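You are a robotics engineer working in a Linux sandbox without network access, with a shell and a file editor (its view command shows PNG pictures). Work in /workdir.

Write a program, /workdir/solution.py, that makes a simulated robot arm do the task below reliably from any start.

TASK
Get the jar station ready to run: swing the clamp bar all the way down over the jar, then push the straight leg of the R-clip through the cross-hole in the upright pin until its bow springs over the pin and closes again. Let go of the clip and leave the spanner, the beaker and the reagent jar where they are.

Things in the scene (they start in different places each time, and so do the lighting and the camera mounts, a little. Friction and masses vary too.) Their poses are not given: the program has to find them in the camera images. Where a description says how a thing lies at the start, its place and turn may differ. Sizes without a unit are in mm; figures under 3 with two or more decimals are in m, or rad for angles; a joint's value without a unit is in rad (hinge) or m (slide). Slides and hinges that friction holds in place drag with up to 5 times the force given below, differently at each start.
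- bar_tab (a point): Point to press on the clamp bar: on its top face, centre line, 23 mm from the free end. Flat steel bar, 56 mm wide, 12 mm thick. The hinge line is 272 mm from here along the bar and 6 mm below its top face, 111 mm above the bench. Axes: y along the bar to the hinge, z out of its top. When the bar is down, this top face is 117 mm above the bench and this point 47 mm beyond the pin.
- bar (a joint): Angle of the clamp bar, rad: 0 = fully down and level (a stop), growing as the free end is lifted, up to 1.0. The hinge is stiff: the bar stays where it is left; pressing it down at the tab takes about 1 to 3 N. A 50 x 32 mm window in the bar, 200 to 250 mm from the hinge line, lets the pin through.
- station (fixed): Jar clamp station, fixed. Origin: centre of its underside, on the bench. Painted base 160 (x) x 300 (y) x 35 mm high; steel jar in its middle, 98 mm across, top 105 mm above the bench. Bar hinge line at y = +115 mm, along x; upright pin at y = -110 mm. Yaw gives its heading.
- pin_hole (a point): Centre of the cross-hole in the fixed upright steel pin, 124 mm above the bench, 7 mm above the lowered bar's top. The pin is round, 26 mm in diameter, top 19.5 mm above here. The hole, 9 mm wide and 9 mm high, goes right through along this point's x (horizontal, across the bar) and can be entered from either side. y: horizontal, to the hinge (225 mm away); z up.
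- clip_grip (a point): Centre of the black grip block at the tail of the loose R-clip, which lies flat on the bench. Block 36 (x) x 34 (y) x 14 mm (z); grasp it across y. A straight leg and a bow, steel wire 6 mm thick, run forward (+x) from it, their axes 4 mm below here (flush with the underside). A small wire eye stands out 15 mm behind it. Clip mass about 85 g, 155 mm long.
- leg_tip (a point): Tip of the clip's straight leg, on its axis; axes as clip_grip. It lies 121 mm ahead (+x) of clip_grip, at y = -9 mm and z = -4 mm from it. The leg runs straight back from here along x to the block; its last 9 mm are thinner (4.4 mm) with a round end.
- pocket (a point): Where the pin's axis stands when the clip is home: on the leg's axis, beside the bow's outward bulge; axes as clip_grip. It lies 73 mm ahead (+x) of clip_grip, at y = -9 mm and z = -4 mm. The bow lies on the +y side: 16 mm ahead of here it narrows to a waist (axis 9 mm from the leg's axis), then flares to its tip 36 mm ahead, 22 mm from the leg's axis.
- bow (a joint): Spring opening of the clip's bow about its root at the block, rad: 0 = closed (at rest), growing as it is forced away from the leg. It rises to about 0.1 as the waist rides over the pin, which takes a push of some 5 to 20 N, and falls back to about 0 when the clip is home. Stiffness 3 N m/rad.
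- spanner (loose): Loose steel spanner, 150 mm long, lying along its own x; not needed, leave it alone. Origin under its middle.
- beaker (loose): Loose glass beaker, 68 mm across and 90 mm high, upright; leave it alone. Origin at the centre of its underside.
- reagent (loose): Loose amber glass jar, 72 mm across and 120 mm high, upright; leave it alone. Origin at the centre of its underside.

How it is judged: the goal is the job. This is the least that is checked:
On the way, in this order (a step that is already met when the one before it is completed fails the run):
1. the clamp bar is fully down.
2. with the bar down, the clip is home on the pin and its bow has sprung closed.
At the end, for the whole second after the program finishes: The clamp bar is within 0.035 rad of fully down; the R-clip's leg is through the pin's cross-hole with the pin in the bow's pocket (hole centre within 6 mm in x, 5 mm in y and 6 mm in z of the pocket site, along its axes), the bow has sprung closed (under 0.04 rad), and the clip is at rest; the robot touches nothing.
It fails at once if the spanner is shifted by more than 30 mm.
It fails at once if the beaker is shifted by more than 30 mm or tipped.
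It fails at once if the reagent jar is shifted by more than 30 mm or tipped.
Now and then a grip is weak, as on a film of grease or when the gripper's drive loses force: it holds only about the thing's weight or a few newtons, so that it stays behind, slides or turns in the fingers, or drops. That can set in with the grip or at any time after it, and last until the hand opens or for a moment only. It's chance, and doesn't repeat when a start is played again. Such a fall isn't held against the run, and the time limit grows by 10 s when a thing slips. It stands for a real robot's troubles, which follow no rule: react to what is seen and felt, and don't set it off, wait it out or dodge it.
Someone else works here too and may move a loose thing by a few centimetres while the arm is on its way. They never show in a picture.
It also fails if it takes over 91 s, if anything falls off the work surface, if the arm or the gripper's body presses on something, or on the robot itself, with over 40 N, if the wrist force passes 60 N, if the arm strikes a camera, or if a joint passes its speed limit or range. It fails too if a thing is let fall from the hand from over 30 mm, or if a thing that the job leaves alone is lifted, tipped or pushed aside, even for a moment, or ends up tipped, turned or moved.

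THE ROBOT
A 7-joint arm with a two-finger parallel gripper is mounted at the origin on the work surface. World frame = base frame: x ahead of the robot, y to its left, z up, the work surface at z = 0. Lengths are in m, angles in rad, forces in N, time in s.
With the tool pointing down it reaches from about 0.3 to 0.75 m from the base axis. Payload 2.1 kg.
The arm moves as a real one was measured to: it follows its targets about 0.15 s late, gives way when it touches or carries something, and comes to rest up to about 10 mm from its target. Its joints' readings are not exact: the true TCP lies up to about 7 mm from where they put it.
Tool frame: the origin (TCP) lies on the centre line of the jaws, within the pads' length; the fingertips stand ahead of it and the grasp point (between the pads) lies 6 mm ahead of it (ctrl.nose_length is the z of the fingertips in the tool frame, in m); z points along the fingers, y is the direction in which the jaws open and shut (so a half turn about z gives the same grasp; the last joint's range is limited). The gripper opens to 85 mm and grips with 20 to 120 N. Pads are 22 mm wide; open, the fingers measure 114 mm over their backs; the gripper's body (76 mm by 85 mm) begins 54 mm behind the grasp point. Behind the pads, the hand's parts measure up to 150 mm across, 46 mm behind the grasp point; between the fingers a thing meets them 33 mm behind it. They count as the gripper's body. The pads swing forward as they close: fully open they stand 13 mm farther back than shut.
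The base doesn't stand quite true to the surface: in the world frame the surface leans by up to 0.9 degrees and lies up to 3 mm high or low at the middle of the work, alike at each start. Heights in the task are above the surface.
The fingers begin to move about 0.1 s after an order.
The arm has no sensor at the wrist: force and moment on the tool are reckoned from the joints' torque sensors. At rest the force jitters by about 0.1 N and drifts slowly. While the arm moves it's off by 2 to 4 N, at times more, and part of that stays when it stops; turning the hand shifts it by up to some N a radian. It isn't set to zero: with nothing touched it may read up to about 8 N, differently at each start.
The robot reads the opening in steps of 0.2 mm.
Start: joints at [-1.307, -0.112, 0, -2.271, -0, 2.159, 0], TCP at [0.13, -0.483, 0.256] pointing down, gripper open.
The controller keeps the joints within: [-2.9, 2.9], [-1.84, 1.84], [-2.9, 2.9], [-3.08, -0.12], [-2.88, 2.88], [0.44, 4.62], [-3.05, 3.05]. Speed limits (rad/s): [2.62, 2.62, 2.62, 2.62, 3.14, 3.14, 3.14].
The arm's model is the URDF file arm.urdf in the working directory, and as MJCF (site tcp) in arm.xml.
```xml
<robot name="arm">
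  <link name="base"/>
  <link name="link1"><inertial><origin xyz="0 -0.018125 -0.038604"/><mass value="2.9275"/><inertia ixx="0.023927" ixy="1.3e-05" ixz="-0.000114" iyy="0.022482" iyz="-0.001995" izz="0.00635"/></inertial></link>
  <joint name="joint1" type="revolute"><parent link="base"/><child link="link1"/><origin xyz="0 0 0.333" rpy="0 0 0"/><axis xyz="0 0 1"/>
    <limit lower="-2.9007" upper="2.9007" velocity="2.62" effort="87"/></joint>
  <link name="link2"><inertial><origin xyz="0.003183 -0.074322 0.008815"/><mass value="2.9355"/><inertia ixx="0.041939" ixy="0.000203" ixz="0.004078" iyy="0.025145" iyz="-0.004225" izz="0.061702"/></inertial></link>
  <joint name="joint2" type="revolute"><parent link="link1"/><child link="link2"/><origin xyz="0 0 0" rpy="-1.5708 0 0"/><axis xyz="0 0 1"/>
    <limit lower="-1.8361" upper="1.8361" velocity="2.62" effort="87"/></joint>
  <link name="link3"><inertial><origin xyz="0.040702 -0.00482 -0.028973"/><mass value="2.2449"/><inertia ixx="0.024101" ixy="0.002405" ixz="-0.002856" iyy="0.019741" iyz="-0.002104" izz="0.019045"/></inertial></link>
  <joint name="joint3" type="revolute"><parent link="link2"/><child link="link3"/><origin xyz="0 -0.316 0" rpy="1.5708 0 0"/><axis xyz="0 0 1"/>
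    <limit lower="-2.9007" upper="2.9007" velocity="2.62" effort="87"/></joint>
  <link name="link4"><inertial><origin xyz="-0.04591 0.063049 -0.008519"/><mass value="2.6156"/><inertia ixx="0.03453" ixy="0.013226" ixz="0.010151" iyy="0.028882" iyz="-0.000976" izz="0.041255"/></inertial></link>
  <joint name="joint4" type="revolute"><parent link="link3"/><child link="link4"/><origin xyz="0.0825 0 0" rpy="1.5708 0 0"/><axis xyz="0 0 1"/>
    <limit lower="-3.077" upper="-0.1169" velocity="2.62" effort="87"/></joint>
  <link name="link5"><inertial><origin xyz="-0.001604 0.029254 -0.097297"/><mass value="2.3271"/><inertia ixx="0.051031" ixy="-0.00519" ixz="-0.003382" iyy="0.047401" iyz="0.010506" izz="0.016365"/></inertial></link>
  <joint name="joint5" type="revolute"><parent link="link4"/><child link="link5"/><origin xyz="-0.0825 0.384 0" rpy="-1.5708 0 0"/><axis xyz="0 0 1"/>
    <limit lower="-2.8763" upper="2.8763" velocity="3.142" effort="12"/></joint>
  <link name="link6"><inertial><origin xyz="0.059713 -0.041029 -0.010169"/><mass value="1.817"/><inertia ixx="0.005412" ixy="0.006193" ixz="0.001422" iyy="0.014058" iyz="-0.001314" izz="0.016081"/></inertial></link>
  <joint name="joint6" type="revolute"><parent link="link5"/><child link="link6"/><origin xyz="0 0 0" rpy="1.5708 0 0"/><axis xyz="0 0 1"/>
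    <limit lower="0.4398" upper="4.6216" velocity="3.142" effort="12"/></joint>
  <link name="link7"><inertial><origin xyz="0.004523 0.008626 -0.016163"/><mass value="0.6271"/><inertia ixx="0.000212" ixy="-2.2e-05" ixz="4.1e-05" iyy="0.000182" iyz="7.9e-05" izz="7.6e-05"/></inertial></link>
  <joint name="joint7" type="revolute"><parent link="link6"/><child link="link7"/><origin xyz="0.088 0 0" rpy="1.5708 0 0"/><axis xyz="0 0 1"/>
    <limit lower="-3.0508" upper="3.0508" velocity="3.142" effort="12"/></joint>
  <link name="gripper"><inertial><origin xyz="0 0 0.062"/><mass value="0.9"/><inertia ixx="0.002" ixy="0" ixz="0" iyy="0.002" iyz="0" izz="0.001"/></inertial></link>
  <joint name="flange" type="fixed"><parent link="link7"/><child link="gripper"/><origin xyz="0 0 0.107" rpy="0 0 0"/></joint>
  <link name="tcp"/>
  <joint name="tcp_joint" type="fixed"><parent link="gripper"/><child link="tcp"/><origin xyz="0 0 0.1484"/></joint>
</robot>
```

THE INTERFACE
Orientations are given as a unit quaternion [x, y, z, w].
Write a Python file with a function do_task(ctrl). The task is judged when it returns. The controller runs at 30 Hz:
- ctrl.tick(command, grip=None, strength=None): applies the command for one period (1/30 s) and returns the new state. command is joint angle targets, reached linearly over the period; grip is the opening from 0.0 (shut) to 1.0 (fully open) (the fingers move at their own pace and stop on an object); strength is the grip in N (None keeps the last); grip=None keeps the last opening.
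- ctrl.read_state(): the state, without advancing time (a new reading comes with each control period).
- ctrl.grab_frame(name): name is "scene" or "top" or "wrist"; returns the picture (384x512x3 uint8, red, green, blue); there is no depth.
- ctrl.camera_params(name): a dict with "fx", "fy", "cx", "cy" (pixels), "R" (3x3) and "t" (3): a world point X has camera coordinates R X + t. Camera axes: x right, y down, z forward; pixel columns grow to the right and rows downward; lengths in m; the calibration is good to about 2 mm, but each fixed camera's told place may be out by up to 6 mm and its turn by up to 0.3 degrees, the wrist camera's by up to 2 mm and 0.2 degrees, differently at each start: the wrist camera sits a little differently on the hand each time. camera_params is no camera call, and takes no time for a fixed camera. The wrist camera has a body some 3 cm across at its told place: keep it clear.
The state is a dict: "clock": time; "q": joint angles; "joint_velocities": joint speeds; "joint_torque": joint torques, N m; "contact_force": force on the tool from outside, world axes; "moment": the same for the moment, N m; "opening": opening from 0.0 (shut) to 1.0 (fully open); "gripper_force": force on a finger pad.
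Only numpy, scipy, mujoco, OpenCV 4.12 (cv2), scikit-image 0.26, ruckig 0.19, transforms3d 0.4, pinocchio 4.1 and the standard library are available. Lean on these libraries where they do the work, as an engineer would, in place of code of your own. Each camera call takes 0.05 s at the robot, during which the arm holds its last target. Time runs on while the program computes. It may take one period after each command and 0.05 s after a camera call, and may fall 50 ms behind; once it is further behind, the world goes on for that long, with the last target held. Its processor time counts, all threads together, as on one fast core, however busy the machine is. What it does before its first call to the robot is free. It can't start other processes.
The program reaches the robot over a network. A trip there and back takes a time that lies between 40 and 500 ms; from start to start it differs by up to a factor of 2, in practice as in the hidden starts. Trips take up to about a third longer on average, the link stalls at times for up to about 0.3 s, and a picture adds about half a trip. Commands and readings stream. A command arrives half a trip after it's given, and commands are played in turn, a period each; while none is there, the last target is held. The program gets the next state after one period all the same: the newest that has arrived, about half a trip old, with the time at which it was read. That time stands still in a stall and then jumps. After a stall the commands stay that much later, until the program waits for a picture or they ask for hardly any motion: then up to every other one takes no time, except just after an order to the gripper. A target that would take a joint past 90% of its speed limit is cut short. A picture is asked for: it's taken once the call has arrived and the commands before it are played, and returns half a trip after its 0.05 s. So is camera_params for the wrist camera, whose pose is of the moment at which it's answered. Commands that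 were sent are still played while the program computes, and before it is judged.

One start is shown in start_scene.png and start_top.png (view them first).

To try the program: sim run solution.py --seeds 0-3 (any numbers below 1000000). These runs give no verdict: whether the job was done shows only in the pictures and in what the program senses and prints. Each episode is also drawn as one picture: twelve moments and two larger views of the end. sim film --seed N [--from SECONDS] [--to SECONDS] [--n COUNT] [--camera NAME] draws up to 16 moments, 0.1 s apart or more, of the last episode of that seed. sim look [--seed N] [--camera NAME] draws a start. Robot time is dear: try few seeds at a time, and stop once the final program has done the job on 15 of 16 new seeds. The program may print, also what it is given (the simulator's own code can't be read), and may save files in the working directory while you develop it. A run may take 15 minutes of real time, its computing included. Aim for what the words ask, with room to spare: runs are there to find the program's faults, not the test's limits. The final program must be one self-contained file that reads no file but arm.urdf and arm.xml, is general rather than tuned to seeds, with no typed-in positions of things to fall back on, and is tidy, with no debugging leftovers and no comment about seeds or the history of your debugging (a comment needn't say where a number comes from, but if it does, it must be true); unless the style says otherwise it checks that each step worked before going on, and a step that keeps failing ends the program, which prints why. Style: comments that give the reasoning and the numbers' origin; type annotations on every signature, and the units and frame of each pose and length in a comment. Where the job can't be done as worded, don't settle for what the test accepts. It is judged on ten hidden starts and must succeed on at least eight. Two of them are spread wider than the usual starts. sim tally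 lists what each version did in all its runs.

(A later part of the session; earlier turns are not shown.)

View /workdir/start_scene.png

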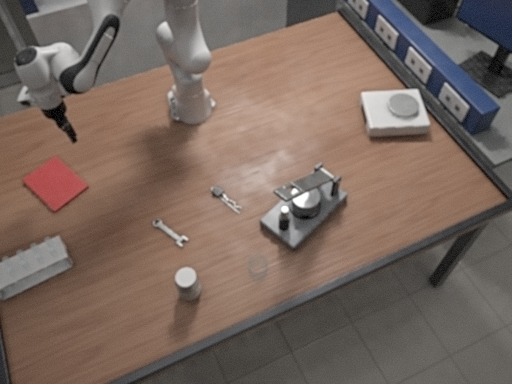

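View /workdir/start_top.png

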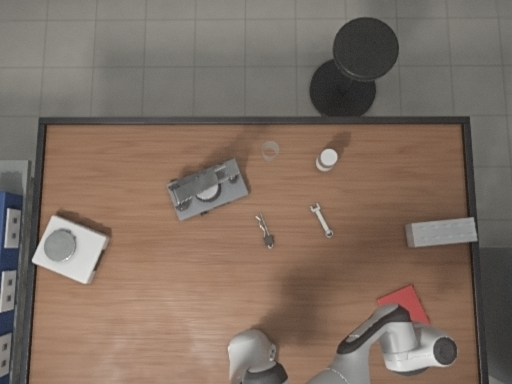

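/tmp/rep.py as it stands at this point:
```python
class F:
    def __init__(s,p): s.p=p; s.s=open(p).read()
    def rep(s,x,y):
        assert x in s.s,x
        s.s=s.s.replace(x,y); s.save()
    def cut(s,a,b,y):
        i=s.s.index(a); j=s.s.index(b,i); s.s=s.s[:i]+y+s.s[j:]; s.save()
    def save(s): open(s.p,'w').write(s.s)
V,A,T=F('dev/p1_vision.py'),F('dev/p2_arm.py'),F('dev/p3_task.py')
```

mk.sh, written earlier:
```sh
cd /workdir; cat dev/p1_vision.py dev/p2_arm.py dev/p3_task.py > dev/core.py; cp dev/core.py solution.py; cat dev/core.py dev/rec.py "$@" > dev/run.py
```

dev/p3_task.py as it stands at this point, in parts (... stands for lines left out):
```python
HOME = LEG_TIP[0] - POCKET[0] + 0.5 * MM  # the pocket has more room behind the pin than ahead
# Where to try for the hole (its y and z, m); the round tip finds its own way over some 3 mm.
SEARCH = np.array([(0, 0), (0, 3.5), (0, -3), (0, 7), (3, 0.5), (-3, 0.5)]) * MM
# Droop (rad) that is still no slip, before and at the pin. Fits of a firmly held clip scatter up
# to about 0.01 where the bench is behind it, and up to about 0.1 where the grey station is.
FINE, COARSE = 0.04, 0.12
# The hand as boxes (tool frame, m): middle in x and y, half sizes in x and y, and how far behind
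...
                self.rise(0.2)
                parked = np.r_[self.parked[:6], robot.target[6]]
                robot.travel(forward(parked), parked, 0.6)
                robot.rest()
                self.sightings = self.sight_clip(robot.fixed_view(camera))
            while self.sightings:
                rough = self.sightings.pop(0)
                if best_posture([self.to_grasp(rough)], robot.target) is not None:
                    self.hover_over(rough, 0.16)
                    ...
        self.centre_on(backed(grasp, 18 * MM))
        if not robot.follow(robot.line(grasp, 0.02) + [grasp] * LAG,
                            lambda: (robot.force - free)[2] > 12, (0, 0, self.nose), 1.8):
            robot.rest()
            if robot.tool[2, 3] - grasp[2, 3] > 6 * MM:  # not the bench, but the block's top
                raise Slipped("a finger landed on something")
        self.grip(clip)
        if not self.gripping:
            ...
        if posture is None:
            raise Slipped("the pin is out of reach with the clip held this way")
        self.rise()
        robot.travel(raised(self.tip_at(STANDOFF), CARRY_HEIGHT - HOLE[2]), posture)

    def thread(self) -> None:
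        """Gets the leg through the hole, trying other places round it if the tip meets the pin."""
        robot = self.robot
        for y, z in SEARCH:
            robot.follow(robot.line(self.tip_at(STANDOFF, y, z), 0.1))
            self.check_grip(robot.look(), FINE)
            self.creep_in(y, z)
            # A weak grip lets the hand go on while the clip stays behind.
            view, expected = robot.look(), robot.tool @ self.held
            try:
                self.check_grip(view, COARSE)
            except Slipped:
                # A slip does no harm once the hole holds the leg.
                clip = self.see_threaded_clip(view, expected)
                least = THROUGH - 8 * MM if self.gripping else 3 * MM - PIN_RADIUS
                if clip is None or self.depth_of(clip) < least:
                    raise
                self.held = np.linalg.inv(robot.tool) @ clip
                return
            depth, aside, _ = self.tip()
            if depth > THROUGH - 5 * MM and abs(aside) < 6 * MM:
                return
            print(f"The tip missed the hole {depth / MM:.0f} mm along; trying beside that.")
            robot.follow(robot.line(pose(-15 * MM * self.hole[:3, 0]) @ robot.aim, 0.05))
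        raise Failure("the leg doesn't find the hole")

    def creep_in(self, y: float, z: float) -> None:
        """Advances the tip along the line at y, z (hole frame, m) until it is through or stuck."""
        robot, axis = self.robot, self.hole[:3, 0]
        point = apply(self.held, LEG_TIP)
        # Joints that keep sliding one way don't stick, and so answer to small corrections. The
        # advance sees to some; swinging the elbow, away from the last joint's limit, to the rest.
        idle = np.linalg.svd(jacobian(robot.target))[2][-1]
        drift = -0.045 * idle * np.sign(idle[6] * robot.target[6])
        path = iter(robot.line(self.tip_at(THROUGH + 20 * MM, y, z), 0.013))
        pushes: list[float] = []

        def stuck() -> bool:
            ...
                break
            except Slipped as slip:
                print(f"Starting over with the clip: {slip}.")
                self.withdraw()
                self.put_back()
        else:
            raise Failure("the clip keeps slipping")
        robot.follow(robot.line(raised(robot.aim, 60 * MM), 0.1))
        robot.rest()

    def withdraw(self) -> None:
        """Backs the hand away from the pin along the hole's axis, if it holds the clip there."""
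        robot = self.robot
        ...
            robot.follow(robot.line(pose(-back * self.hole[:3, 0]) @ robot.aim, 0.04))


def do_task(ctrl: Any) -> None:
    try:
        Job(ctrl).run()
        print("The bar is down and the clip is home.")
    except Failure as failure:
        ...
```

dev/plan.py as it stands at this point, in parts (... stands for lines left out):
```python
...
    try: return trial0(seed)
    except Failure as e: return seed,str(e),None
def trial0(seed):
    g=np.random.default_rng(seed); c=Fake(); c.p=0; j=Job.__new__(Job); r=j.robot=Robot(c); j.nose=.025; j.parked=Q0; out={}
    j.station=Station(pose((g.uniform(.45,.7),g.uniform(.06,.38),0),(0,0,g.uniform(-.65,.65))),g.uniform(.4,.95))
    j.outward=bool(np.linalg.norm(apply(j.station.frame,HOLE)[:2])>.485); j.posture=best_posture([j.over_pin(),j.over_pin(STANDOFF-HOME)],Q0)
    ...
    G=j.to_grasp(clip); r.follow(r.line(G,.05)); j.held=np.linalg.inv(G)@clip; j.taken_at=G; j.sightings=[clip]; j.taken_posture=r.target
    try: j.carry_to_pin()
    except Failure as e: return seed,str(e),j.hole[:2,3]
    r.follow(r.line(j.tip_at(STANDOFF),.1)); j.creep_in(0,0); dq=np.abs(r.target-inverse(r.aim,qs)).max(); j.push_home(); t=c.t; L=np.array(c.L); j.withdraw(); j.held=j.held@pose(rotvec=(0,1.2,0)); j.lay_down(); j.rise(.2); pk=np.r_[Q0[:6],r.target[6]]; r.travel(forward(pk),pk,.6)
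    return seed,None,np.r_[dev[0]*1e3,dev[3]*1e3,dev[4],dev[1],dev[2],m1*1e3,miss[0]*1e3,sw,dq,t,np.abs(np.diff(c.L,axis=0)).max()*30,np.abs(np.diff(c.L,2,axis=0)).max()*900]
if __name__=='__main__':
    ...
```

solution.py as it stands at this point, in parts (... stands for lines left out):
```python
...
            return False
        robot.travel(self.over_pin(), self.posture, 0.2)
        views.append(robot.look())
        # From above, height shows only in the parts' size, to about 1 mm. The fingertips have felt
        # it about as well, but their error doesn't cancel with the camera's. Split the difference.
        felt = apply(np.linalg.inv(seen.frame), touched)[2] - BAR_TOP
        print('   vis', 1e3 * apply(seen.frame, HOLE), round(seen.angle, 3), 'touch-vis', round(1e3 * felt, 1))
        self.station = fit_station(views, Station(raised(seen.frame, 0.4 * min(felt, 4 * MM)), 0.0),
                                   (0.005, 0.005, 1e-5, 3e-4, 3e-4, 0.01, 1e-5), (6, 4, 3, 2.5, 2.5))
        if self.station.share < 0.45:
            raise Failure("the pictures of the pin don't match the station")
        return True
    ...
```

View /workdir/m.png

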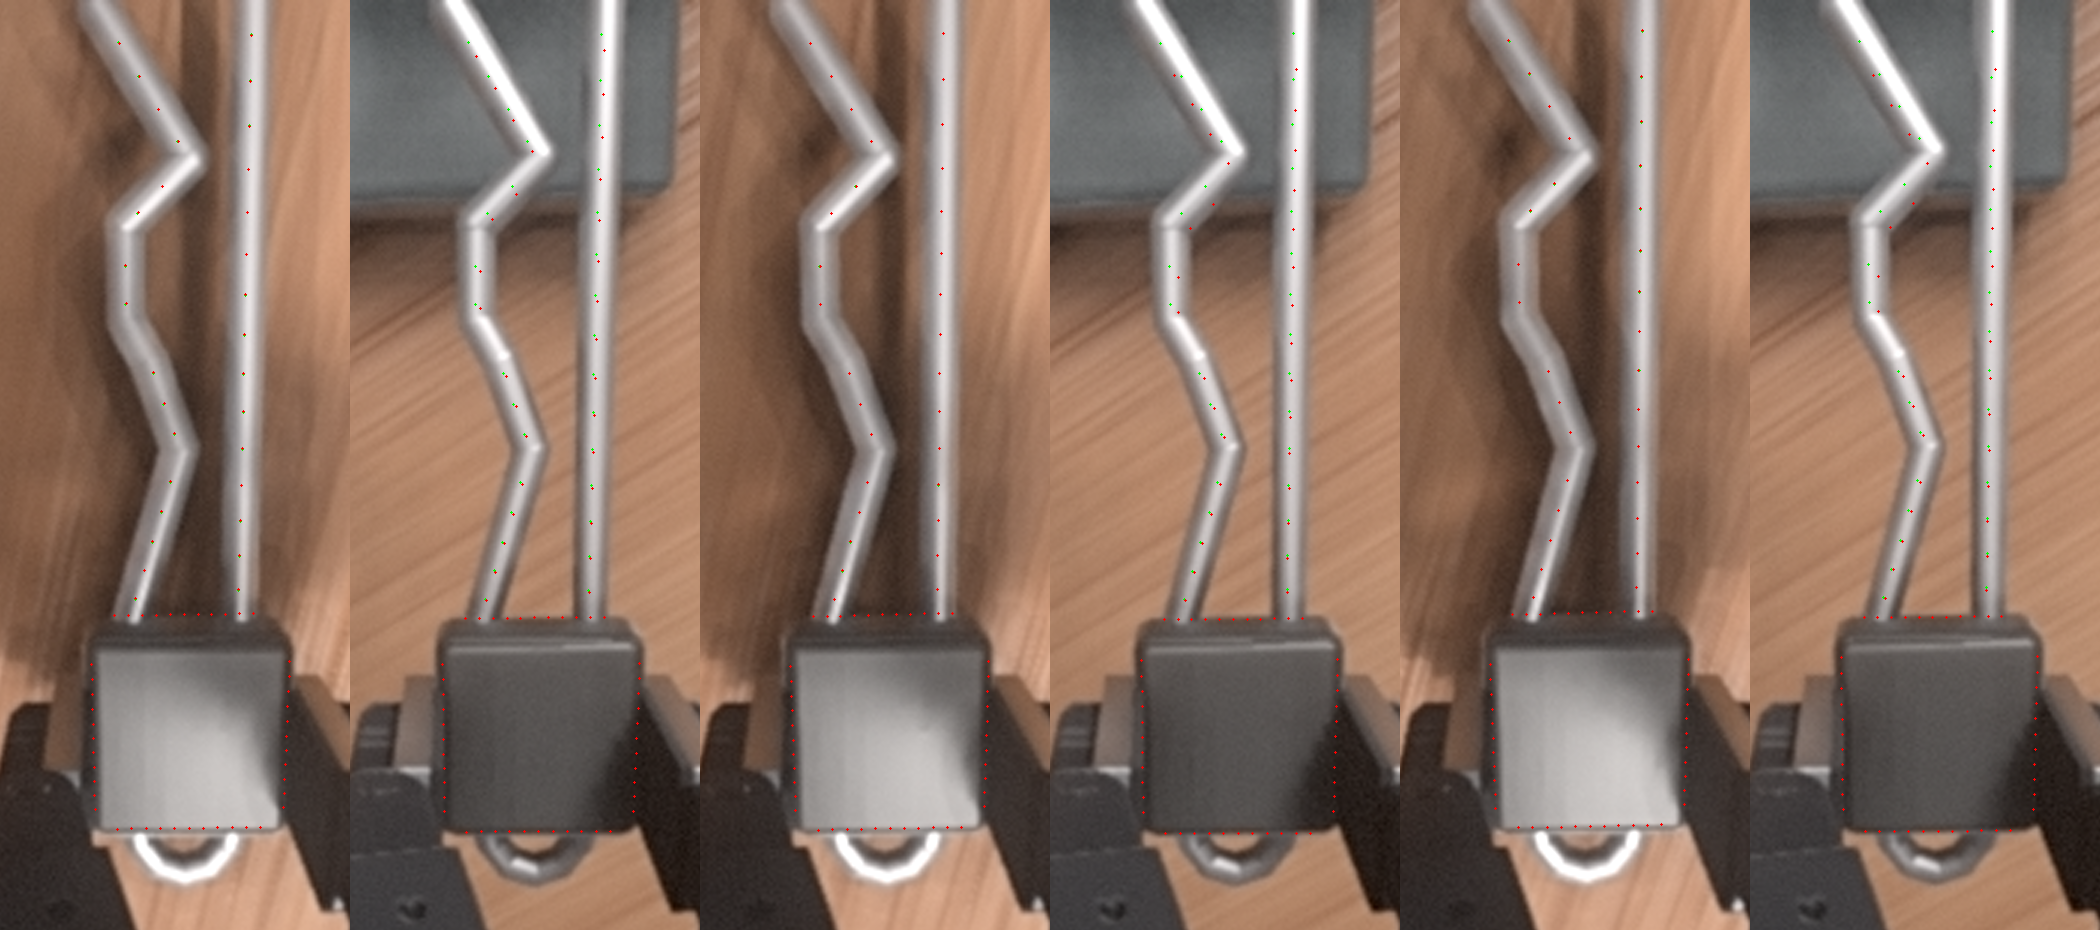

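```bash
cd /workdir && cat > /tmp/e.py <<'E'
from rep import *
T.rep('''        robot.travel(raised(self.tip_at(STANDOFF), CARRY_HEIGHT - HOLE[2]), posture)
''','''        robot.travel(self.checkpoint(), posture)

    def checkpoint(self) -> Array:
        """Tool pose (world, m) near the pin at which the camera sees only bench behind the clip.

        It differs from the pose above the standoff by a turn of joint 1, so it is in reach too.
        """
        above = raised(self.tip_at(STANDOFF), CARRY_HEIGHT - HOLE[2])
        corners = np.array([(18, -21, -4), (125, -21, -4), (125, 25, -4), (18, 25, -4)]) * MM
        border = apply(self.held, along(corners, 8 * MM)[:, 0])  # 9 mm round the wires; tool frame
        for turn in sorted(steps(0.6, 0.03), key=abs):
            tool = pose(rotvec=(0, 0, turn)) @ above
            local = np.linalg.inv(self.station.frame) @ tool
            eye, points = apply(local, self.robot.mount[:3, 3]), apply(local, border)
            if unhidden(eye + (points - eye) * eye[2] / (eye[2] - points[:, 2:]), eye, 0).all():
                return tool
        return above
''')
T.cut('''            robot.follow(robot.line(self.tip_at(STANDOFF, y, z), 0.1))''','''    def creep_in''','''            self.check_grip(robot.look(), FINE)
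            robot.follow(robot.line(self.tip_at(STANDOFF, y, z), 0.15))
            self.creep_in(y, z)
            if self.is_threaded():
                return
            if not self.gripping:
                raise Slipped("the block has left the fingers")
            print(f"The tip missed the hole at {self.tip()[0] / MM:.0f} mm; trying beside that.")
            robot.follow(robot.line(self.tip_at(STANDOFF, y, z), 0.06))
            robot.follow(robot.line(self.checkpoint(), 0.15))
        raise Failure("the leg doesn't find the hole")

    def is_threaded(self) -> bool:
        """Whether the leg is in the hole. If it has slipped on the way there, updates `held`."""
        robot, held = self.robot, self.held
        view = robot.look()
        try:
            self.check_grip(view, COARSE)
        except Slipped:
            # A weak grip lets the hand go on while the clip stays behind, so the joint readings
            # tell nothing. A clip that has dropped will do if it hangs in the hole at all.
            clip = self.see_threaded_clip(view, robot.tool @ held)
            least = THROUGH - 8 * MM if self.gripping else 3 * MM - PIN_RADIUS
            found = clip is not None and self.depth_of(clip) > least
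            self.held = np.linalg.inv(robot.tool) @ clip if found else held
            return found
        depth, aside, _ = self.tip()
        self.held = held
        return bool(depth > THROUGH - 5 * MM and abs(aside) < 6 * MM)

''')
T.cut("    def withdraw","\n\ndef do_task","")
T.rep("                self.withdraw()\n","")
T.s=T.s.replace("robot.rest()\n\n\n\ndef do_task","robot.rest()\n\n\ndef do_task"); T.save()
T.rep("before and at the pin. Fits of a firmly held clip scatter up\n# to about 0.01 where the bench is behind it, and up to about 0.1 where the grey station is.",
 "with the bench and with the station behind the clip. Fits of a\n# firmly held clip read up to about 0.01 against wood, and up to about 0.15 against grey steel.")
P=F('dev/plan.py'); P.rep("j.withdraw(); ","r.follow(r.line(j.tip_at(STANDOFF),.1)); r.follow(r.line(j.checkpoint(),.15)); ")
P.rep("r=j.robot=Robot(c); j.nose=.025;","r=j.robot=Robot(c); r.mount=pose((-.066,.016,-.117)); r.look=lambda:r.rest(); j.see_threaded_clip=lambda *a:None; j.grip_height=0; j.nose=.025;")
P.rep("r.follow(r.line(j.tip_at(STANDOFF),.1)); j.creep_in","sw=bearing_of(r.aim)-bearing_of(j.tip_at(STANDOFF)); sw=abs(sw) or -1; r.follow(r.line(j.tip_at(STANDOFF),.1)); j.creep_in")
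P.rep("A.max(0),","A.max(0),A.min(0),")
E
PYTHONPATH=/tmp python /tmp/e.py; sh dev/mk.sh dev/slip.py; export OMP_NUM_THREADS=1; python dev/plan.py 100; tail -25 dev/p3_task.py;  sim run dev/run.py --seeds 15
```

```text
[]
dev dip cpu tilt maxT pressmiss miss swiv dq T vmax amax
[15.74  0.05  0.07  0.    2.27  0.02  0.02  0.21  0.14 27.35  1.78  5.79]
[108.48   3.45   0.17   0.02   3.37   0.02   0.02   0.27   0.27  29.84   1.86  12.14]
[221.31  11.59   0.22   0.05   3.57   0.02   0.02   0.3    0.35  30.77   1.93  25.05]
[ 8.61  0.    0.02  0.    1.6   0.02  0.02  0.15  0.05 25.03  1.23  4.34]
[[88 92 48 88 21 83  7 39 39 41 88 88]
 [71 52 94 92 40 71 20 22 58 48 92 24]
 [24 24 97 48 67 67 89 16 12 84 86 71]
 [92 61 91 94 48 75 49 26 36 76  5 92]]
    def run(self) -> None:
        robot = self.robot
        self.lower_bar()
        for _ in range(5):
            try:
                self.pick_up()
                self.carry_to_pin()
                self.thread()
                self.seat()
                break
            except Slipped as slip:
                print(f"Starting over with the clip: {slip}.")
                self.put_back()
        else:
            raise Failure("the clip keeps slipping")
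        robot.follow(robot.line(raised(robot.aim, 60 * MM), 0.1))
        robot.rest()


def do_task(ctrl: Any) -> None:
    try:
        Job(ctrl).run()
        print("The bar is down and the clip is home.")
    except Failure as failure:
        print(f"Stopped: {failure}.")
seed 15: ran (44.65 s, 0.49 s of it while the program computed)
  peaks (forces smoothed over 0.04 s; joint_speed as a share of its limit): {'wrist_N': 14.17, 'joint_speed': 0.57}
  printed:
      0.0 __init__ (array([0.578, 0.283]), -0.52, np.float64(0.7), 0.86, array([ 0.5,  0.1, -0. , -2.3, -0. ,  2.4, -2.2]))
      refind [0.59  0.272 0.008] [-0.006 -0.023 -0.554] 0.68 0.9
     10.4 press_bar [499.53  136.064 119.486]
       vis [529.615 183.13  129.069] -0.003 touch-vis -2.5
     13.5 survey_pin (True, array([529.64 , 183.351, 128.065]), array([-0.005, -0.022, -0.549]), 0.82)
      [0.98] 17.3 see_lying_clip (array([ 536.186, -213.582,    8.352]), array([-0.   , -0.   ,  1.717]))
      [0.88] 19.6 see_lying_clip (array([ 536.307, -210.647,   10.887]), array([ 0.   , -0.   ,  1.724]))
     23.2 close_on [-1.   4.9 20.2] [-14.  -5. -19.] tip [-121.8   -6.4   23.4]
      [0.90]  [0.90] 24.6 see_held_clip [-2.4  1.  20. ] [-14.  -2.  18.] tip [-123.6   -5.9   23.7] gap 31.2 100N tip [ 144.  -232.2 -112.1]
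     24.6 pick_up [-2.3  1.  20. ] [-14.  -5.  18.] tip [-123.5   -5.8   23.2]
      [0.84]  [0.87] 28.8 see_held_clip [-2.4  0.7 19.9] [-14. -14.  20.] tip [-123.6   -5.9   22.2] gap 31.2 100N tip [-177.1   58.2   46.6]
      [0.60]  [0.69] 36.8 see_held_clip [-2.   1.2 20.1] [-14.  28.   2.] tip [-122.9   -7.7   27.4] gap 31.2 100N tip [16.9 -0.2 -2.1]
      [0.65]  [0.61] 39.3 see_threaded_clip (36.2, array([ 84.8, -10.1,  -0.5]), array([-0.014,  0.067, -0.002]))
     40.7 push_home [47.592  0.146 -3.103]
      [0.63] 41.8 see_threaded_clip (46.7, array([74.3, -9.8, -0.4]), array([-0.027, -0.088,  0.021]))
    The bar is down and the clip is home.
    rec 138875
seed 15 drawn, picture: /workdir/pics/film_46_15.png
1 run
```

```bash
cd /workdir && cat > /tmp/e.py <<'E'
from rep import *
T.rep("            robot.follow(robot.line(self.tip_at(STANDOFF, y, z), 0.15))\n","            robot.travel(self.tip_at(STANDOFF, y, z), robot.target, 0.2)\n")
T.rep("            robot.follow(robot.line(self.checkpoint(), 0.15))\n","            robot.travel(self.checkpoint(), robot.target, 0.2)\n")
T.cut("        # From above, height shows","        if self.station.share < 0.45",'''        # From above, height shows only in the parts' size, to about 1 mm. The fingertips have felt
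        # it about as well, but their error doesn't cancel with the camera's, so they count less.
        felt = apply(np.linalg.inv(seen.frame), touched)[2] - BAR_TOP
        guess = Station(raised(seen.frame, 0.4 * min(felt, 4 * MM)), 0.0)
        self.station = fit_station(views, guess, (0.005, 0.005, 1e-5, 3e-4, 3e-4, 0.01, 1e-5),
                                   (6, 4, 3, 2.5, 2.5))
''')
V.s='''"""Lowers the jar station's clamp bar and locks it with the R-clip.

The fixed cameras find the station and the clip to a centimetre or two. Everything finer is done
by fitting the parts' outlines to wrist pictures. Poses are 4 x 4 matrices; lengths are in m,
angles in rad and forces in N, and the world frame is the robot's base frame.
"""
'''+V.s; V.save()
P=F('dev/plan.py'); P.rep("r.follow(r.line(j.tip_at(STANDOFF),.1)); j.creep_in","r.travel(j.tip_at(STANDOFF),r.target,.2); j.creep_in"); P.rep("r.follow(r.line(j.checkpoint(),.15))","r.travel(j.checkpoint(),r.target,.2)")
E
PYTHONPATH=/tmp python /tmp/e.py; sh dev/mk.sh; awk 'length>100{print FILENAME": "FNR": "$0}' dev/p[123]_*.py; python -m pyflakes solution.py; python - <<'E'
import ast,re
s=open('solution.py').read(); t=ast.parse(s)
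for n in ast.walk(t):
    if isinstance(n,ast.FunctionDef):
        if n.returns is None or any(a.annotation is None and a.arg!='self' for a in n.args.args): print('annot',n.name)
        if len(re.findall(r'\b'+n.name+r'\b',s))<2: print('unused',n.name)
for n in t.body:
    if isinstance(n,ast.Assign):
        for x in ast.walk(n.targets[0]):
            if isinstance(x,ast.Name) and len(re.findall(r'\b'+x.id+r'\b',s))<2: print('unused',x.id)
E
sed -n 1,330p dev/p3_task.py
```

```bash
cd /workdir && sed -n '330,$p' dev/p3_task.py
```

```text
dev/p3_task.py: 394:             clip = fit_clip(view, turned, (1e-5, 0.001, 1e-5, 1e-5, 1e-5, 0.02), block_trust=0.05)[0]
dev/p3_task.py: 426:         for _ in range(12):  # if the arc starts out of reach, move it toward the middle of the reach
unused do_task


# ------------------------------------------------------------------ the job

OPEN_GAP = 52 * MM  # 9 mm clear on each side of the block, yet narrow among the other things
GRIP = 100.0  # N; the pads must keep the clip from turning when its tip, 121 mm out, is pushed
LIGHT_GRIP = 20.0  # N, the least there is: it lets the bench turn a drooping clip level again
CARRY_HEIGHT = 0.17  # m, of the clip above the bench: the pin's top is 26 mm lower
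# Places of the leg's tip along the hole's axis (m; 0 is the pin's axis, -13 mm its near side).
STANDOFF = -52 * MM  # leaves the servo 3 s of creeping before the pin
THROUGH = 14 * MM  # out at the far side, so the clip would stay if let go; the bow is still free
HOME = LEG_TIP[0] - POCKET[0] + 0.5 * MM  # the pocket has more room behind the pin than ahead
# Where to try for the hole (its y and z, m); the round tip finds its own way over some 3 mm.
SEARCH = np.array([(0, 0), (0, 3.5), (0, -3), (0, 7), (3, 0.5), (-3, 0.5)]) * MM
# Droop (rad) that is still no slip, with the bench and with the station behind the clip. Fits of a
# firmly held clip read up to about 0.01 against wood, and up to about 0.15 against grey steel.
FINE, COARSE = 0.04, 0.12
# The hand as boxes (tool frame, m): middle in x and y, half sizes in x and y, and how far behind
# the fingertips each begins. From the task, except the linkage's size, which is judged by eye.
HAND_PARTS = np.array([(0, 0, 11, 41, 0),  # fingers, at OPEN_GAP
                       (0, 0, 20, 72, 40),  # linkage
                       (0, 0, 38, 43, 73),  # body
                       (-66, 16, 16, 16, 126)]) * MM  # camera


class Slipped(Failure):
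    """The clip has moved in the fingers or has left them."""


def hand_down(frame: Array, xyz: Sequence[float]) -> Array:
    """Tool pose (world, m) at `xyz` (m) of `frame`, along its -z, with the camera on its +x."""
    return frame @ pose(xyz, (0, np.pi, 0))


def raised(frame: Array, height: float) -> Array:
    """A world pose moved up by `height` (m)."""
    return pose((0, 0, height)) @ frame


def backed(tool: Array, distance: float) -> Array:
    """A tool pose moved back along the fingers by `distance` (m)."""
    return tool @ pose((0, 0, -distance))


def level(frame: Array) -> Array:
    """A world pose with its place and heading kept and its z straight up."""
    return pose(frame[:3, 3], (0, 0, heading_of(frame)))


class Job:
    """Lowers the bar, measures the pin, fetches the clip and pushes it home.

    The pin and the held clip are both measured by the wrist camera, and the pin from the posture
    that later inserts the clip, so the errors of the camera's mount and of the joint readings
    (up to 2 and 7 mm) mostly cancel. The hole leaves only 1.5 mm around the leg.
    """

    def __init__(self, ctrl: Any) -> None:
        self.robot = Robot(ctrl)
        self.nose = ctrl.nose_length  # fingertips ahead of the TCP (m)
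        self.parked = self.robot.target  # the start posture hides nothing from the top camera
        top, scene = self.robot.fixed_view("top"), self.robot.fixed_view("scene")
        self.station = find_station(top, scene)
        if self.station.share < 0.55:
            raise Failure("the fixed cameras don't show the station")
        self.station.frame[2, 3] = 0.0  # the fitted height only soaked up the cameras' errors
        self.sightings = self.sight_clip(top)
        self.grip_height = 0.0  # how much higher than usual the block must be gripped (m)
        self.held = np.eye(4)  # clip pose in the tool frame (m)
        self.taken_at = np.eye(4)  # tool pose (world, m) at which the clip left the bench
        self.taken_posture = self.parked  # joint angles (rad) just above that pose
        # The clip goes in from the robot's side, unless the hand would then be within 0.31 m of
        # the base's axis, where the elbow is folded to its limit.
        self.outward = bool(np.linalg.norm(apply(self.station.frame, HOLE)[:2]) > 0.485)
        posture = best_posture([self.over_pin(), self.over_pin(STANDOFF - HOME)], self.parked)
        if posture is None:
            raise Failure("the pin is out of reach")
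        self.posture = posture  # joint angles (rad) at the end of the insertion

    # ---- geometry

    @property
    def hole(self) -> Array:
        """Pose of the hole's centre (world, m), with x the way that the clip goes in."""
        frame = self.station.frame @ pose(HOLE)
        if (frame[:2, 0] @ frame[:2, 3] > 0) == self.outward:
            return frame
        return frame @ pose(rotvec=(0, 0, np.pi))

    def over_pin(self, x: float = 0.0, z: float = 0.0) -> Array:
        """Tool pose (world, m) for holding the clip home, moved by x, z (hole frame, m)."""
        return hand_down(self.hole, [x, 0, z + self.nose - 5 * MM] - POCKET)

    def on_bar(self, angle: float) -> Array:
        """Tool pose (world, m) with the shut fingertips on the tab of a bar at `angle` (rad)."""
        # On a sloping bar the fingers' outer edge touches, 12 mm from their middle.
        tips = apply(bar_frame(angle), np.array([0, -276, 6]) * MM)
        tips[1] += 12 * MM * min(1, angle / 0.3)
        place = apply(np.linalg.inv(self.hole) @ self.station.frame, tips)
        tool = hand_down(self.hole, place)
        # Turning the hand with its bearing from the base keeps the last joint off its limit, and
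        # leaning it back as it rises keeps the wrist within reach.
        turned = tool @ pose(rotvec=(0, 0, bearing_of(self.hole) - bearing_of(tool)))
        return backed(turned @ pose(rotvec=(0, -0.35 * angle * self.outward, 0)), self.nose)

    def to_grasp(self, clip: Array) -> Array:
        """Tool pose (world, m) for gripping the block of a clip (world, m).

        The hand stands upright, or leans along the clip as little as will clear the station.
        """
        def leaning(angle: float) -> Array:
            # Upright, the fingertips stop 2 mm above the block's underside, since at this gap they
            # are 1 mm short of their place when shut. Leaning, their low corner skims the bench.
            tips = self.grip_height - BLOCK[2] + 1 * MM + 0.6 * PAD_HALF_WIDTH * abs(np.sin(angle))
            fingertips = hand_down(level(clip), (0, 0, tips)) @ pose(rotvec=(0, angle, 0))
            return backed(fingertips, self.nose)

        # 10 mm covers what the arm strays. A lean leaves less pad on the block, and must pay for
        # that with 1 mm of room for each 0.08 rad.
        return leaning(max(steps(0.48, 0.12),
                           key=lambda a: min(self.clearance(leaning(a)) / MM, 10) - abs(a) / 0.08))

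    def clearance(self, tool: Array) -> float:
        """Least room (m) between the station and the hand coming along its axis to `tool`."""
        points = apply(np.linalg.inv(tool) @ self.station.frame, STATION_TOPS)[:, None]
        beside = (np.abs(points[..., :2] - HAND_PARTS[:, :2]) - HAND_PARTS[:, 2:4]).max(axis=2)
        ahead = HAND_PARTS[:, 4] - (self.nose - points[..., 2])
        return float(np.maximum(beside, ahead).min())

    def tip_at(self, x: float, y: float = 0.0, z: float = 0.0) -> Array:
        """Tool pose (world, m) that lines up the held leg with its tip at x, y, z (hole frame)."""
        upside_down = self.held[2, 2] > 0  # it can land that way after a drop
        leg = self.hole @ pose((x, y, z)) @ (HALF_TURN if upside_down else np.eye(4))
        return leg @ pose(-LEG_TIP) @ np.linalg.inv(self.held)

    def tip(self) -> Array:
        """Where the held leg's tip is now (hole frame, m)."""
        return apply(np.linalg.inv(self.hole) @ self.robot.tool @ self.held, LEG_TIP)

    @property
    def gripping(self) -> bool:
        """Whether the pads are on the block; at full grip their give makes it read 3 mm less."""
        return bool(abs(self.robot.gap - 2 * BLOCK[1]) < 6 * MM)

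    def rise(self, height: float = CARRY_HEIGHT) -> None:
        """Backs the hand out until the fingertips are at least at `height` (world, m)."""
        robot = self.robot
        missing = (height + self.nose - robot.aim[2, 3]) / -robot.aim[2, 2]
        if missing > 0:
            robot.follow(robot.line(backed(robot.aim, missing), 0.25))

    # ---- the bar

    def lower_bar(self) -> None:
        robot = self.robot
        robot.order_fingers(0, 40)
        # With the hand 80 mm to one side, the camera is right above the bar.
        tab = self.on_bar(self.station.angle)
        lookout = hand_down(level(tab), (80 * MM, 0, 45 * MM)) @ pose(rotvec=(0, 0, np.pi))
        robot.travel(lookout, self.posture, 0.6)
        self.station = refind_station(robot.look(), self.station)
        if self.station.share < 0.5:
            raise Failure("the wrist camera doesn't show the station where it should be")
        for attempt in range(3):
            touched = self.press_bar(extra=6.0 + 4 * attempt)
            _, y, z = apply(np.linalg.inv(self.station.frame), touched)
            self.station.angle = max(0.0, np.arctan2(z - BAR_TOP, HINGE[1] - y))
            # The station's height is still some 3 mm in doubt, so a picture has the last word.
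            if self.station.angle < 0.04 and self.survey_pin(touched):
                return
        raise Failure(f"the bar stays up at {self.station.angle:.2f} rad")

    def press_bar(self, extra: float) -> Array:
        """Swings the bar down and presses it on its stop with `extra` N over the hinge's drag.

        Returns where the fingertips stopped (world, m).
        """
        robot = self.robot
        start = self.station.angle + 0.15  # 40 mm off the tab
        free = robot.force
        loads = [0.0]

        def pressing(limit: float) -> bool:
            loads.append(float((robot.force - free)[2]))
            return bool(np.linalg.norm(robot.force - free) > 26 or loads[-1] > limit)

        robot.follow(robot.line(self.on_bar(start), 0.2))
        swing = [self.on_bar(start + s * (0.025 - start))
                 for s in progress(0.4 / start, 1.0 / start)]
        if robot.follow(swing, lambda: pressing(26)):
            # The drag is 15 N at most. At 12 mm/s the late readings add some 5 N to the limit.
            limit = np.clip(np.median(loads[-20:]), 5, 15) + extra
            robot.follow(robot.line(raised(self.on_bar(0), -25 * MM), 0.012),
                         stop=lambda: pressing(limit))
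        touched = apply(robot.tool, np.array([0, 0, self.nose]))
        robot.follow(robot.line(raised(robot.tool, 45 * MM), 0.15))
        return touched

    def survey_pin(self, touched: Array) -> bool:
        """Measures the station from where the clip will be put in. True if the bar is down.

        `touched` is a point on the pressed bar (world, m).
        """
        robot = self.robot
        robot.travel(self.over_pin(-10 * MM, 45 * MM), self.posture, 0.3)
        views = [robot.look()]
        down = slide_station(views[0], Station(self.station.frame, 0.0), station_edges(0), 12 * MM)
        seen = fit_station(views, down, (0.005, 0.005, 0.005, 0.002, 0.002, 0.01, 0.01),
                           (8, 6, 4, 3, 2))
        if seen.angle > 0.025:
            self.station.angle = seen.angle
            return False
        robot.travel(self.over_pin(), self.posture, 0.2)
        views.append(robot.look())
        # From above, height shows only in the parts' size, to about 1 mm. The fingertips have felt
        # it about as well, but their error doesn't cancel with the camera's, so they count less.
        felt = apply(np.linalg.inv(seen.frame), touched)[2] - BAR_TOP
        guess = Station(raised(seen.frame, 0.4 * min(felt, 4 * MM)), 0.0)
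        self.station = fit_station(views, guess, (0.005, 0.005, 1e-5, 3e-4, 3e-4, 0.01, 1e-5),
                                   (6, 4, 3, 2.5, 2.5))
        if self.station.share < 0.45:
            raise Failure("the pictures of the pin don't match the station")
        return True

    # ---- fetching the clip

    def sight_clip(self, view: View) -> list[Array]:
        """Rough poses (world, m) worth a closer look, from a fixed camera; the best is first."""
        found = search_clip(view, *bench_grid(3 * MM), self.station, glint=0.25)
        return [clip for score, clip in found[:3] if score > 0.08]

    def see_lying_clip(self, near: Array) -> Array | None:
        """Pose (world, m) of the clip by a wrist picture, if it lies within 0.1 m of `near`."""
        view = self.robot.look()
        xs, ys = (near[k, 3] + steps(0.1, 2 * MM) for k in (0, 1))
        found = [clip for _, clip in search_clip(view, xs, ys, self.station, glint=0.7)]
        clip, share = fit_lying_clip(view, [*found[:1], level(near), *found[1:3]])
        if share < 0.6:
            return None
        if hemmed_in(view, clip):
            self.grip_height = 6 * MM  # clears the spanner, which is about as thick as the wires
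        return clip

    def hover_over(self, clip: Array, height: float) -> None:
        """Takes the open hand to `height` (m) above the grasp of a clip (world, m)."""
        robot = self.robot
        grasp = self.to_grasp(clip)
        step = difference(np.linalg.inv(grasp) @ robot.aim, np.eye(4))
        if (np.linalg.norm(step[:2]) > 15 * MM or np.linalg.norm(step[3:]) > 0.2
                or not reaches(inverse(grasp, robot.target), grasp)):
            above = backed(grasp, 0.16 / -grasp[2, 2])
            posture = best_posture([grasp, above], robot.target)
            if posture is None:
                raise Failure("the clip is out of reach")
            self.rise(0.16)  # above the pin, the tallest thing about
            robot.travel(above, posture)
        if abs(robot.aim[2, 3] - grasp[2, 3] - height) > 20 * MM or height < 0.16:
            robot.follow(robot.line(backed(grasp, height), 0.18))

    def find_clip(self) -> Array:
        """Pose (world, m) of the clip on the bench, with the hand ending above it."""
        robot = self.robot
        for camera in (None, "top", "scene"):
            if camera:
                self.rise(0.2)
                parked = np.r_[self.parked[:6], robot.target[6]]
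                robot.travel(forward(parked), parked, 0.6)
                robot.rest()
                self.sightings = self.sight_clip(robot.fixed_view(camera))
            while self.sightings:
                rough = self.sightings.pop(0)
                if best_posture([self.to_grasp(rough)], robot.target) is not None:
                    self.hover_over(rough, 0.16)
                    clip = self.see_lying_clip(rough)
                    if clip is not None:
                        return clip
        raise Failure("the clip is nowhere to be seen within reach")

    def reach_clip(self) -> Array:
        """Brings the open hand just above the clip, following it if it is moved meanwhile."""
        clip = self.find_clip()
        for _ in range(4):
            self.hover_over(clip, 45 * MM)
            seen = self.see_lying_clip(clip)
            if seen is None:
                self.sightings = [clip]
                clip = self.find_clip()
                continue
            step = difference(level(seen), level(clip))
            clip = seen
            if np.linalg.norm(step[:2]) < 8 * MM and abs(step[5]) < 0.1:
                return clip
        raise Failure("the clip doesn't stay in one place")

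    def centre_on(self, tool: Array) -> None:
        """Goes to a tool pose (world, m) and stays until the fingertips are within 1.5 mm of it."""
        robot, tips = self.robot, np.array([0, 0, self.nose])
        robot.follow(robot.line(tool, 0.04), point=tips, gain=1.5)
        robot.follow([tool] * 75, lambda: bool(np.linalg.norm(
            (apply(robot.tool, tips) - apply(tool, tips))[:2]) < 1.5 * MM), tips, 2.2)

    def close_on(self, clip: Array) -> None:
        """Lowers the open hand round the block of a clip (world, m) and grips it."""
        robot = self.robot
        grasp, free = self.to_grasp(clip), robot.force
        # Off centre, one pad would push the clip askew, and friction would keep it so.
        self.centre_on(backed(grasp, 18 * MM))
        if not robot.follow(robot.line(grasp, 0.02) + [grasp] * LAG,
                            lambda: (robot.force - free)[2] > 12, (0, 0, self.nose), 1.8):
            robot.rest()
            if robot.tool[2, 3] - grasp[2, 3] > 6 * MM:  # not the bench, but the block's top
                raise Slipped("a finger landed on something")
        self.grip(clip)
        if not self.gripping:
            raise Slipped(f"the fingers closed to {robot.gap / MM:.0f} mm, not on the block")

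    def grip(self, clip: Array) -> None:
        """Closes the fingers on a clip (world, m), and again if the pads feel too little force."""
        robot = self.robot
        robot.set_fingers(0, GRIP)
        for _ in range(2):
            if self.gripping and robot.state["gripper_force"] < GRIP / 2:
                print("The grip is weak; gripping again.")
                robot.set_fingers(OPEN_GAP)
                robot.set_fingers(0, GRIP)
        self.held = np.linalg.inv(robot.tool) @ clip

    def pick_up(self) -> None:
        robot = self.robot
        robot.order_fingers(OPEN_GAP)
```

```text
        robot.order_fingers(OPEN_GAP)
        self.grip_height = 0.0
        clip = self.reach_clip()
        self.sightings, self.taken_at = [clip], self.to_grasp(clip)
        self.taken_posture = robot.target
        self.close_on(clip)
        # A short lift shows whether the grip holds while a fall would do no harm.
        robot.follow(robot.line(backed(self.taken_at, 28 * MM), 0.1))
        view = robot.look()
        # Closing centres the block and may turn it a little. Its pitch and height in the fingers
        # stay as they were on the bench, which is surer than a picture, unless the grip gives.
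        guess = best_clip(view, robot.tool @ self.held, x=steps(4 * MM, 2 * MM),
                          y=steps(7.5 * MM, 1.5 * MM), yaw=steps(0.12, 0.015))
        clip, share = fit_clip(view, guess, (0.005, 0.003, 0.003, 0.002, 0.0005, 0.02))
        seen = np.linalg.inv(robot.tool) @ clip
        # With the pitch held fixed, a droop shows as a drop of half that of the tip.
        if share < 0.65 or abs(seen[2, 3] - self.held[2, 3]) > 2.5 * MM:
            self.held = self.see_held_clip(view)
            raise Slipped("the clip didn't come up with the hand as it lay")
        self.held = seen
        self.check_grip(view, FINE)
        if robot.state["gripper_force"] < GRIP / 2:
            raise Slipped("the grip has lost its force")

    def see_held_clip(self, view: View) -> Array:
        """Clip pose in the tool frame (m), wherever it has slid, turned or drooped in the pads."""
        tool = self.robot.tool
        down = -np.sign(self.held[2, 2])  # the sign of a droop in the clip's own axes

        def refined(guess: Array) -> tuple[Array, float]:
            # Between the black pads the block's outline is too vague to count for much.
            return fit_clip(view, guess, (0.003, 0.001, 0.0002, 0.002, 0.2, 0.01), block_trust=0.05)

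        clip, share = refined(best_clip(view, tool @ self.held, y=steps(3 * MM, 1.5 * MM),
                                        yaw=steps(0.09, 0.015)))
        if share < 0.85:
            # A slipping block also squares itself between the pads.
            square = self.held @ pose(rotvec=(0, 0, np.arcsin(self.held[1, 0]) * -down))
            guess = best_clip(view, tool @ square, x=np.arange(-26, 11, 2) * MM,
                              z=-down * np.array([0, 6 * MM]),
                              pitch=down * np.r_[steps(0.3, 0.06), np.arange(0.4, 1.7, 0.1)])
            other, fits = refined(guess)
            if fits > share + 0.05:
                clip, share = other, fits
        if share < 0.45:  # held but not seen: it hangs straight down, behind the fingers
            return self.held @ pose(rotvec=(0, down * np.pi / 2, 0))
        return np.linalg.inv(tool) @ clip

    def check_grip(self, view: View, limit: float) -> None:
        """Raises Slipped if the clip has slid, or drooped by over `limit` (rad). Updates `held`."""
        seen = self.see_held_clip(view)
        change = np.linalg.inv(self.held) @ seen
        slide, (_, pitch, yaw) = np.linalg.norm(change[:3, 3]), turn_of(change)
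        droop = -np.sign(self.held[2, 2]) * pitch
        if not self.gripping:
            self.held = seen
            raise Slipped("the block has left the fingers")
        # It hardly ever turns upward, while highlights make fits read up to 0.11 rad that way.
        if slide > 3.5 * MM or not -0.16 < droop < limit:
            self.held = seen
            raise Slipped(f"the clip slid {slide / MM:.0f} mm and drooped {droop:.2f} rad")
        if abs(yaw) > 0.012:  # a block gripped askew may snap square, which only changes the aim
            turned = self.robot.tool @ self.held @ pose((0, change[1, 3], 0), (0, 0, yaw))
            # An error in the pitch shows as yaw too, so fit again with only y and yaw free.
            clip = fit_clip(view, turned, (1e-5, 0.001, 1e-5, 1e-5, 1e-5, 0.02), block_trust=0.05)[0]
            self.held = np.linalg.inv(self.robot.tool) @ clip

    def put_back(self) -> None:
        """Lays a badly held clip down where it was taken, and opens the hand."""
        robot = self.robot
        away = np.linalg.inv(self.taken_at) @ robot.aim
        carried = np.linalg.norm(away[:3, 3]) > 40 * MM
        if not 3 * MM < robot.gap < OPEN_GAP - 5 * MM:  # the hand is empty
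            if carried:
                self.sightings = []  # it fell somewhere on the way
        elif not carried:
            robot.order_fingers(0, LIGHT_GRIP)
            robot.follow(robot.line(self.taken_at, 0.06))
            robot.rest()
        else:
            self.lay_down()
        robot.set_fingers(OPEN_GAP)

    def lay_down(self) -> None:
        """Sets a drooping clip on its tip and lowers the block in an arc about that tip."""
        robot, end = self.robot, self.taken_at
        leg = (end @ self.held)[:3, :3] @ LEG_TIP  # from block to tip, as it will hang (world, m)
        ahead = -level(end)[:3, 0]
        length, droop = np.linalg.norm(leg), np.arctan2(-leg[2], leg @ ahead)
        start = float(np.clip(droop + 0.25, 0.25, np.pi / 2))  # 0.25 rad for the doubt in the droop

        def pivoted(angle: float) -> Array:
            """Tool pose (world, m) that keeps the tip on one spot at this droop (rad)."""
            return pose(length * ((1 - np.cos(angle)) * ahead + [0, 0, np.sin(angle)])) @ end

        height = CARRY_HEIGHT + 0.6 * length * np.sin(start)
        for _ in range(12):  # if the arc starts out of reach, move it toward the middle of the reach
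            above = raised(pivoted(start), height + self.nose - pivoted(start)[2, 3])
            if all(reaches(inverse(p, self.taken_posture), p) for p in (above, pivoted(start))):
                break
            radial = end[:3, 3] * [1, 1, 0]
            end = pose(15 * MM * unit(radial) * np.sign(0.5 - np.linalg.norm(radial))) @ end
        self.sightings = [end @ np.linalg.inv(self.taken_at) @ clip for clip in self.sightings]
        self.rise(height)
        robot.travel(above, self.taken_posture)
        free = robot.force
        robot.follow(robot.line(raised(pivoted(start), 10 * MM), 0.15))
        robot.order_fingers(0, LIGHT_GRIP)
        arc = [pivoted(start * (1 - s)) for s in progress(0.6 / start, 2 / start)]
        robot.follow(robot.line(arc[0], 0.05) + arc,
                     lambda: bool(np.linalg.norm(robot.force - free) > 25))
        robot.rest()

    # ---- putting the clip in

    def carry_to_pin(self) -> None:
        robot = self.robot
        posture = self.posture
        if abs(self.held[2, 0]) > 0.08:  # gripped at a lean, so the arm must stand differently
            posture = best_posture([self.tip_at(HOME), self.tip_at(STANDOFF)], self.posture)
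        if posture is None:
            raise Slipped("the pin is out of reach with the clip held this way")
        self.rise()
        robot.travel(self.checkpoint(), posture)

    def checkpoint(self) -> Array:
        """Tool pose (world, m) near the pin at which the camera sees only bench behind the clip.

        It differs from the pose above the standoff by a turn of joint 1, so it is in reach too.
        """
        above = raised(self.tip_at(STANDOFF), CARRY_HEIGHT - HOLE[2])
        corners = np.array([(18, -21, -4), (125, -21, -4), (125, 25, -4), (18, 25, -4)]) * MM
        border = apply(self.held, along(corners, 8 * MM)[:, 0])  # 9 mm round the wires; tool frame
        for turn in sorted(steps(0.6, 0.03), key=abs):
            tool = pose(rotvec=(0, 0, turn)) @ above
            local = np.linalg.inv(self.station.frame) @ tool
            eye, points = apply(local, self.robot.mount[:3, 3]), apply(local, border)
            if unhidden(eye + (points - eye) * eye[2] / (eye[2] - points[:, 2:]), eye, 0).all():
                return tool
        return above

    def thread(self) -> None:
        """Gets the leg through the hole, trying other places round it if the tip meets the pin."""
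        robot = self.robot
        for y, z in SEARCH:
            self.check_grip(robot.look(), FINE)
            robot.travel(self.tip_at(STANDOFF, y, z), robot.target, 0.2)
            self.creep_in(y, z)
            if self.is_threaded():
                return
            if not self.gripping:
                raise Slipped("the block has left the fingers")
            print(f"The tip missed the hole at {self.tip()[0] / MM:.0f} mm; trying beside that.")
            robot.follow(robot.line(self.tip_at(STANDOFF, y, z), 0.06))
            robot.travel(self.checkpoint(), robot.target, 0.2)
        raise Failure("the leg doesn't find the hole")

    def is_threaded(self) -> bool:
        """Whether the leg is in the hole. If it has slipped on the way there, updates `held`."""
        robot, held = self.robot, self.held
        view = robot.look()
        try:
            self.check_grip(view, COARSE)
        except Slipped:
            # A weak grip lets the hand go on while the clip stays behind, so the joint readings
            # tell nothing. A clip that has dropped will do if it hangs in the hole at all.
            clip = self.see_threaded_clip(view, robot.tool @ held)
            least = THROUGH - 8 * MM if self.gripping else 3 * MM - PIN_RADIUS
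            found = clip is not None and self.depth_of(clip) > least
            self.held = np.linalg.inv(robot.tool) @ clip if found else held
            return found
        depth, aside, _ = self.tip()
        self.held = held
        return bool(depth > THROUGH - 5 * MM and abs(aside) < 6 * MM)

    def creep_in(self, y: float, z: float) -> None:
        """Advances the tip along the line at y, z (hole frame, m) until it is through or stuck."""
        robot, axis = self.robot, self.hole[:3, 0]
        point = apply(self.held, LEG_TIP)
        # Joints that keep sliding one way don't stick, and so answer to small corrections. The
        # advance sees to some; swinging the elbow, away from the last joint's limit, to the rest.
        idle = np.linalg.svd(jacobian(robot.target))[2][-1]
        drift = -0.045 * idle * np.sign(idle[6] * robot.target[6])
        path = iter(robot.line(self.tip_at(THROUGH + 20 * MM, y, z), 0.013))
        pushes: list[float] = []

        def stuck() -> bool:
            """True at more push than guiding the round tip in takes, or if it is lost or aside."""
            pushes.append(-robot.force @ axis)
            depth, aside, _ = self.tip()
            return (pushes[-1] > np.median(pushes) + 9 or not self.gripping
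                    or (depth > -PIN_RADIUS and abs(aside) > 7 * MM))

        def past(x: float) -> Callable[[], bool]:
            return lambda: stuck() or self.tip()[0] > x

        # The first 0.7 s only take up the joints' friction.
        robot.follow(itertools.islice(path, 21), stuck, drift=drift)
        sideways = 2.2 * (np.eye(3) - np.outer(axis, axis))
        robot.follow(path, past(-PIN_RADIUS - 2 * MM), point, sideways, drift)
        # From the pin on, the hole guides the leg and the servo would only fight it.
        robot.follow(path, past(THROUGH - 3 * MM), drift=drift)

    def push_home(self) -> None:
        """Pushes the threaded clip until the pin is in its pocket, or the grip slides."""
        robot, axis, free = self.robot, self.hole[:3, 0], self.robot.force

        def onward(distance: float) -> list[Array]:
            return robot.line(pose(distance * axis) @ robot.aim, 0.015)

        # Until the waist is over the pin, 16 mm before home, the arm winds up like a spring.
        # Stopping there leaves the rest of the way for it to unwind.
        if self.tip()[0] < HOME - 16 * MM:
            robot.follow(onward(HOME + 15 * MM - self.tip()[0]),
                         lambda: self.tip()[0] > HOME - 16 * MM or (free - robot.force) @ axis > 35)
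            clip = self.see_threaded_clip(robot.look(), robot.tool @ self.held)
            if not self.gripping:
                return
            if clip is not None and self.depth_of(clip) < self.tip()[0] - 8 * MM:
                self.ease_down(clip)
                return
        if self.tip()[0] < HOME - 18 * MM:
            raise Failure("the bow doesn't spring over the pin")
        # The pocket's rear slope is too gentle to feel, so the last mm go by the joint readings.
        for _ in range(6):
            short = HOME - self.tip()[0]
            if abs(short) < 1.5 * MM:
                return
            robot.follow(onward(0.9 * short + np.sign(short) * 0.5 * MM))
            robot.rest()

    def ease_down(self, clip: Array) -> None:
        """Tilts a half threaded clip (world, m) the way it will hang, so that it can be let go.

        Falling into that tilt, 0.15 rad, could shake it out of the hole.
        """
        robot = self.robot
        self.held = np.linalg.inv(robot.tool) @ clip
        tilt = self.hole @ pose(rotvec=(0, -0.15, 0)) @ np.linalg.inv(self.hole)
        robot.follow(robot.line(tilt @ robot.aim, 0.03))
        robot.rest()

    def see_threaded_clip(self, view: View, expected: Array) -> Array | None:
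        """Pose (world, m) of the clip, at `expected` or short of it, if its leg is in the hole."""
        def hole_in(clip: Array) -> Array:
            return apply(np.linalg.inv(clip), self.hole[:3, 3])

        # The leg can only slide in the hole and tilt about it by its play, 3 mm in 26.
        guess = best_clip(view, expected, hole_in(expected), x=np.arange(-34, 9, 1.5) * MM,
                          pitch=steps(0.2, 0.05), yaw=steps(0.09, 0.03))
        clip, share = fit_clip(view, guess, (0.003, 0.002, 0.0005, 0.05, 0.04, 0.03),
                               hole_in(guess), 1.0)
        return clip if share > 0.5 and abs(hole_in(clip)[1] - LEG_TIP[1]) < 5 * MM else None

    def depth_of(self, clip: Array) -> float:
        """How far the tip of a threaded clip (world, m) is past the pin's axis (m)."""
        return float((LEG_TIP - apply(np.linalg.inv(clip), self.hole[:3, 3]))[0])

    def let_go(self) -> Array:
        """Opens the hand and returns the pose (world, m) in which the clip hangs on the pin."""
        robot = self.robot
        expected = robot.tool @ self.held
        robot.set_fingers(OPEN_GAP)
        clip = self.see_threaded_clip(robot.look(), expected)
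        if clip is None:
            # From higher up more of the clip shows.
            robot.follow(robot.line(raised(robot.aim, 30 * MM), 0.1))
            clip = self.see_threaded_clip(robot.look(), expected)
        if clip is None:
            raise Slipped("the picture doesn't show the clip on the pin")
        return clip

    def seat(self) -> None:
        """Pushes the threaded clip home and lets go, gripping anew if it slid in the fingers."""
        robot = self.robot
        for _ in range(4):
            if self.gripping:
                self.push_home()
            clip = self.let_go()
            short = HOME - self.depth_of(clip)
            # In the pocket the pin has room from 3 mm short of this aim to 5 mm beyond it.
            if -4 * MM < short < 4.5 * MM:
                return
            print(f"The clip is {short / MM:.0f} mm from home; gripping it again.")
            self.grip_height = 0.0
            grasp = self.to_grasp(clip)
            self.centre_on(raised(grasp, 16 * MM))
            robot.follow(robot.line(grasp, 0.02) + [grasp] * LAG, point=(0, 0, self.nose), gain=1.8)
            self.grip(clip)
            if self.gripping:
                robot.follow(robot.line(self.tip_at(HOME - short), 0.02))
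        raise Failure("the clip doesn't go home")

    def run(self) -> None:
        robot = self.robot
        self.lower_bar()
        for _ in range(5):
            try:
                self.pick_up()
                self.carry_to_pin()
                self.thread()
                self.seat()
                break
            except Slipped as slip:
                print(f"Starting over with the clip: {slip}.")
                self.put_back()
        else:
            raise Failure("the clip keeps slipping")
        robot.follow(robot.line(raised(robot.aim, 60 * MM), 0.1))
        robot.rest()


def do_task(ctrl: Any) -> None:
    try:
        Job(ctrl).run()
        print("The bar is down and the clip is home.")
    except Failure as failure:
        print(f"Stopped: {failure}.")
```

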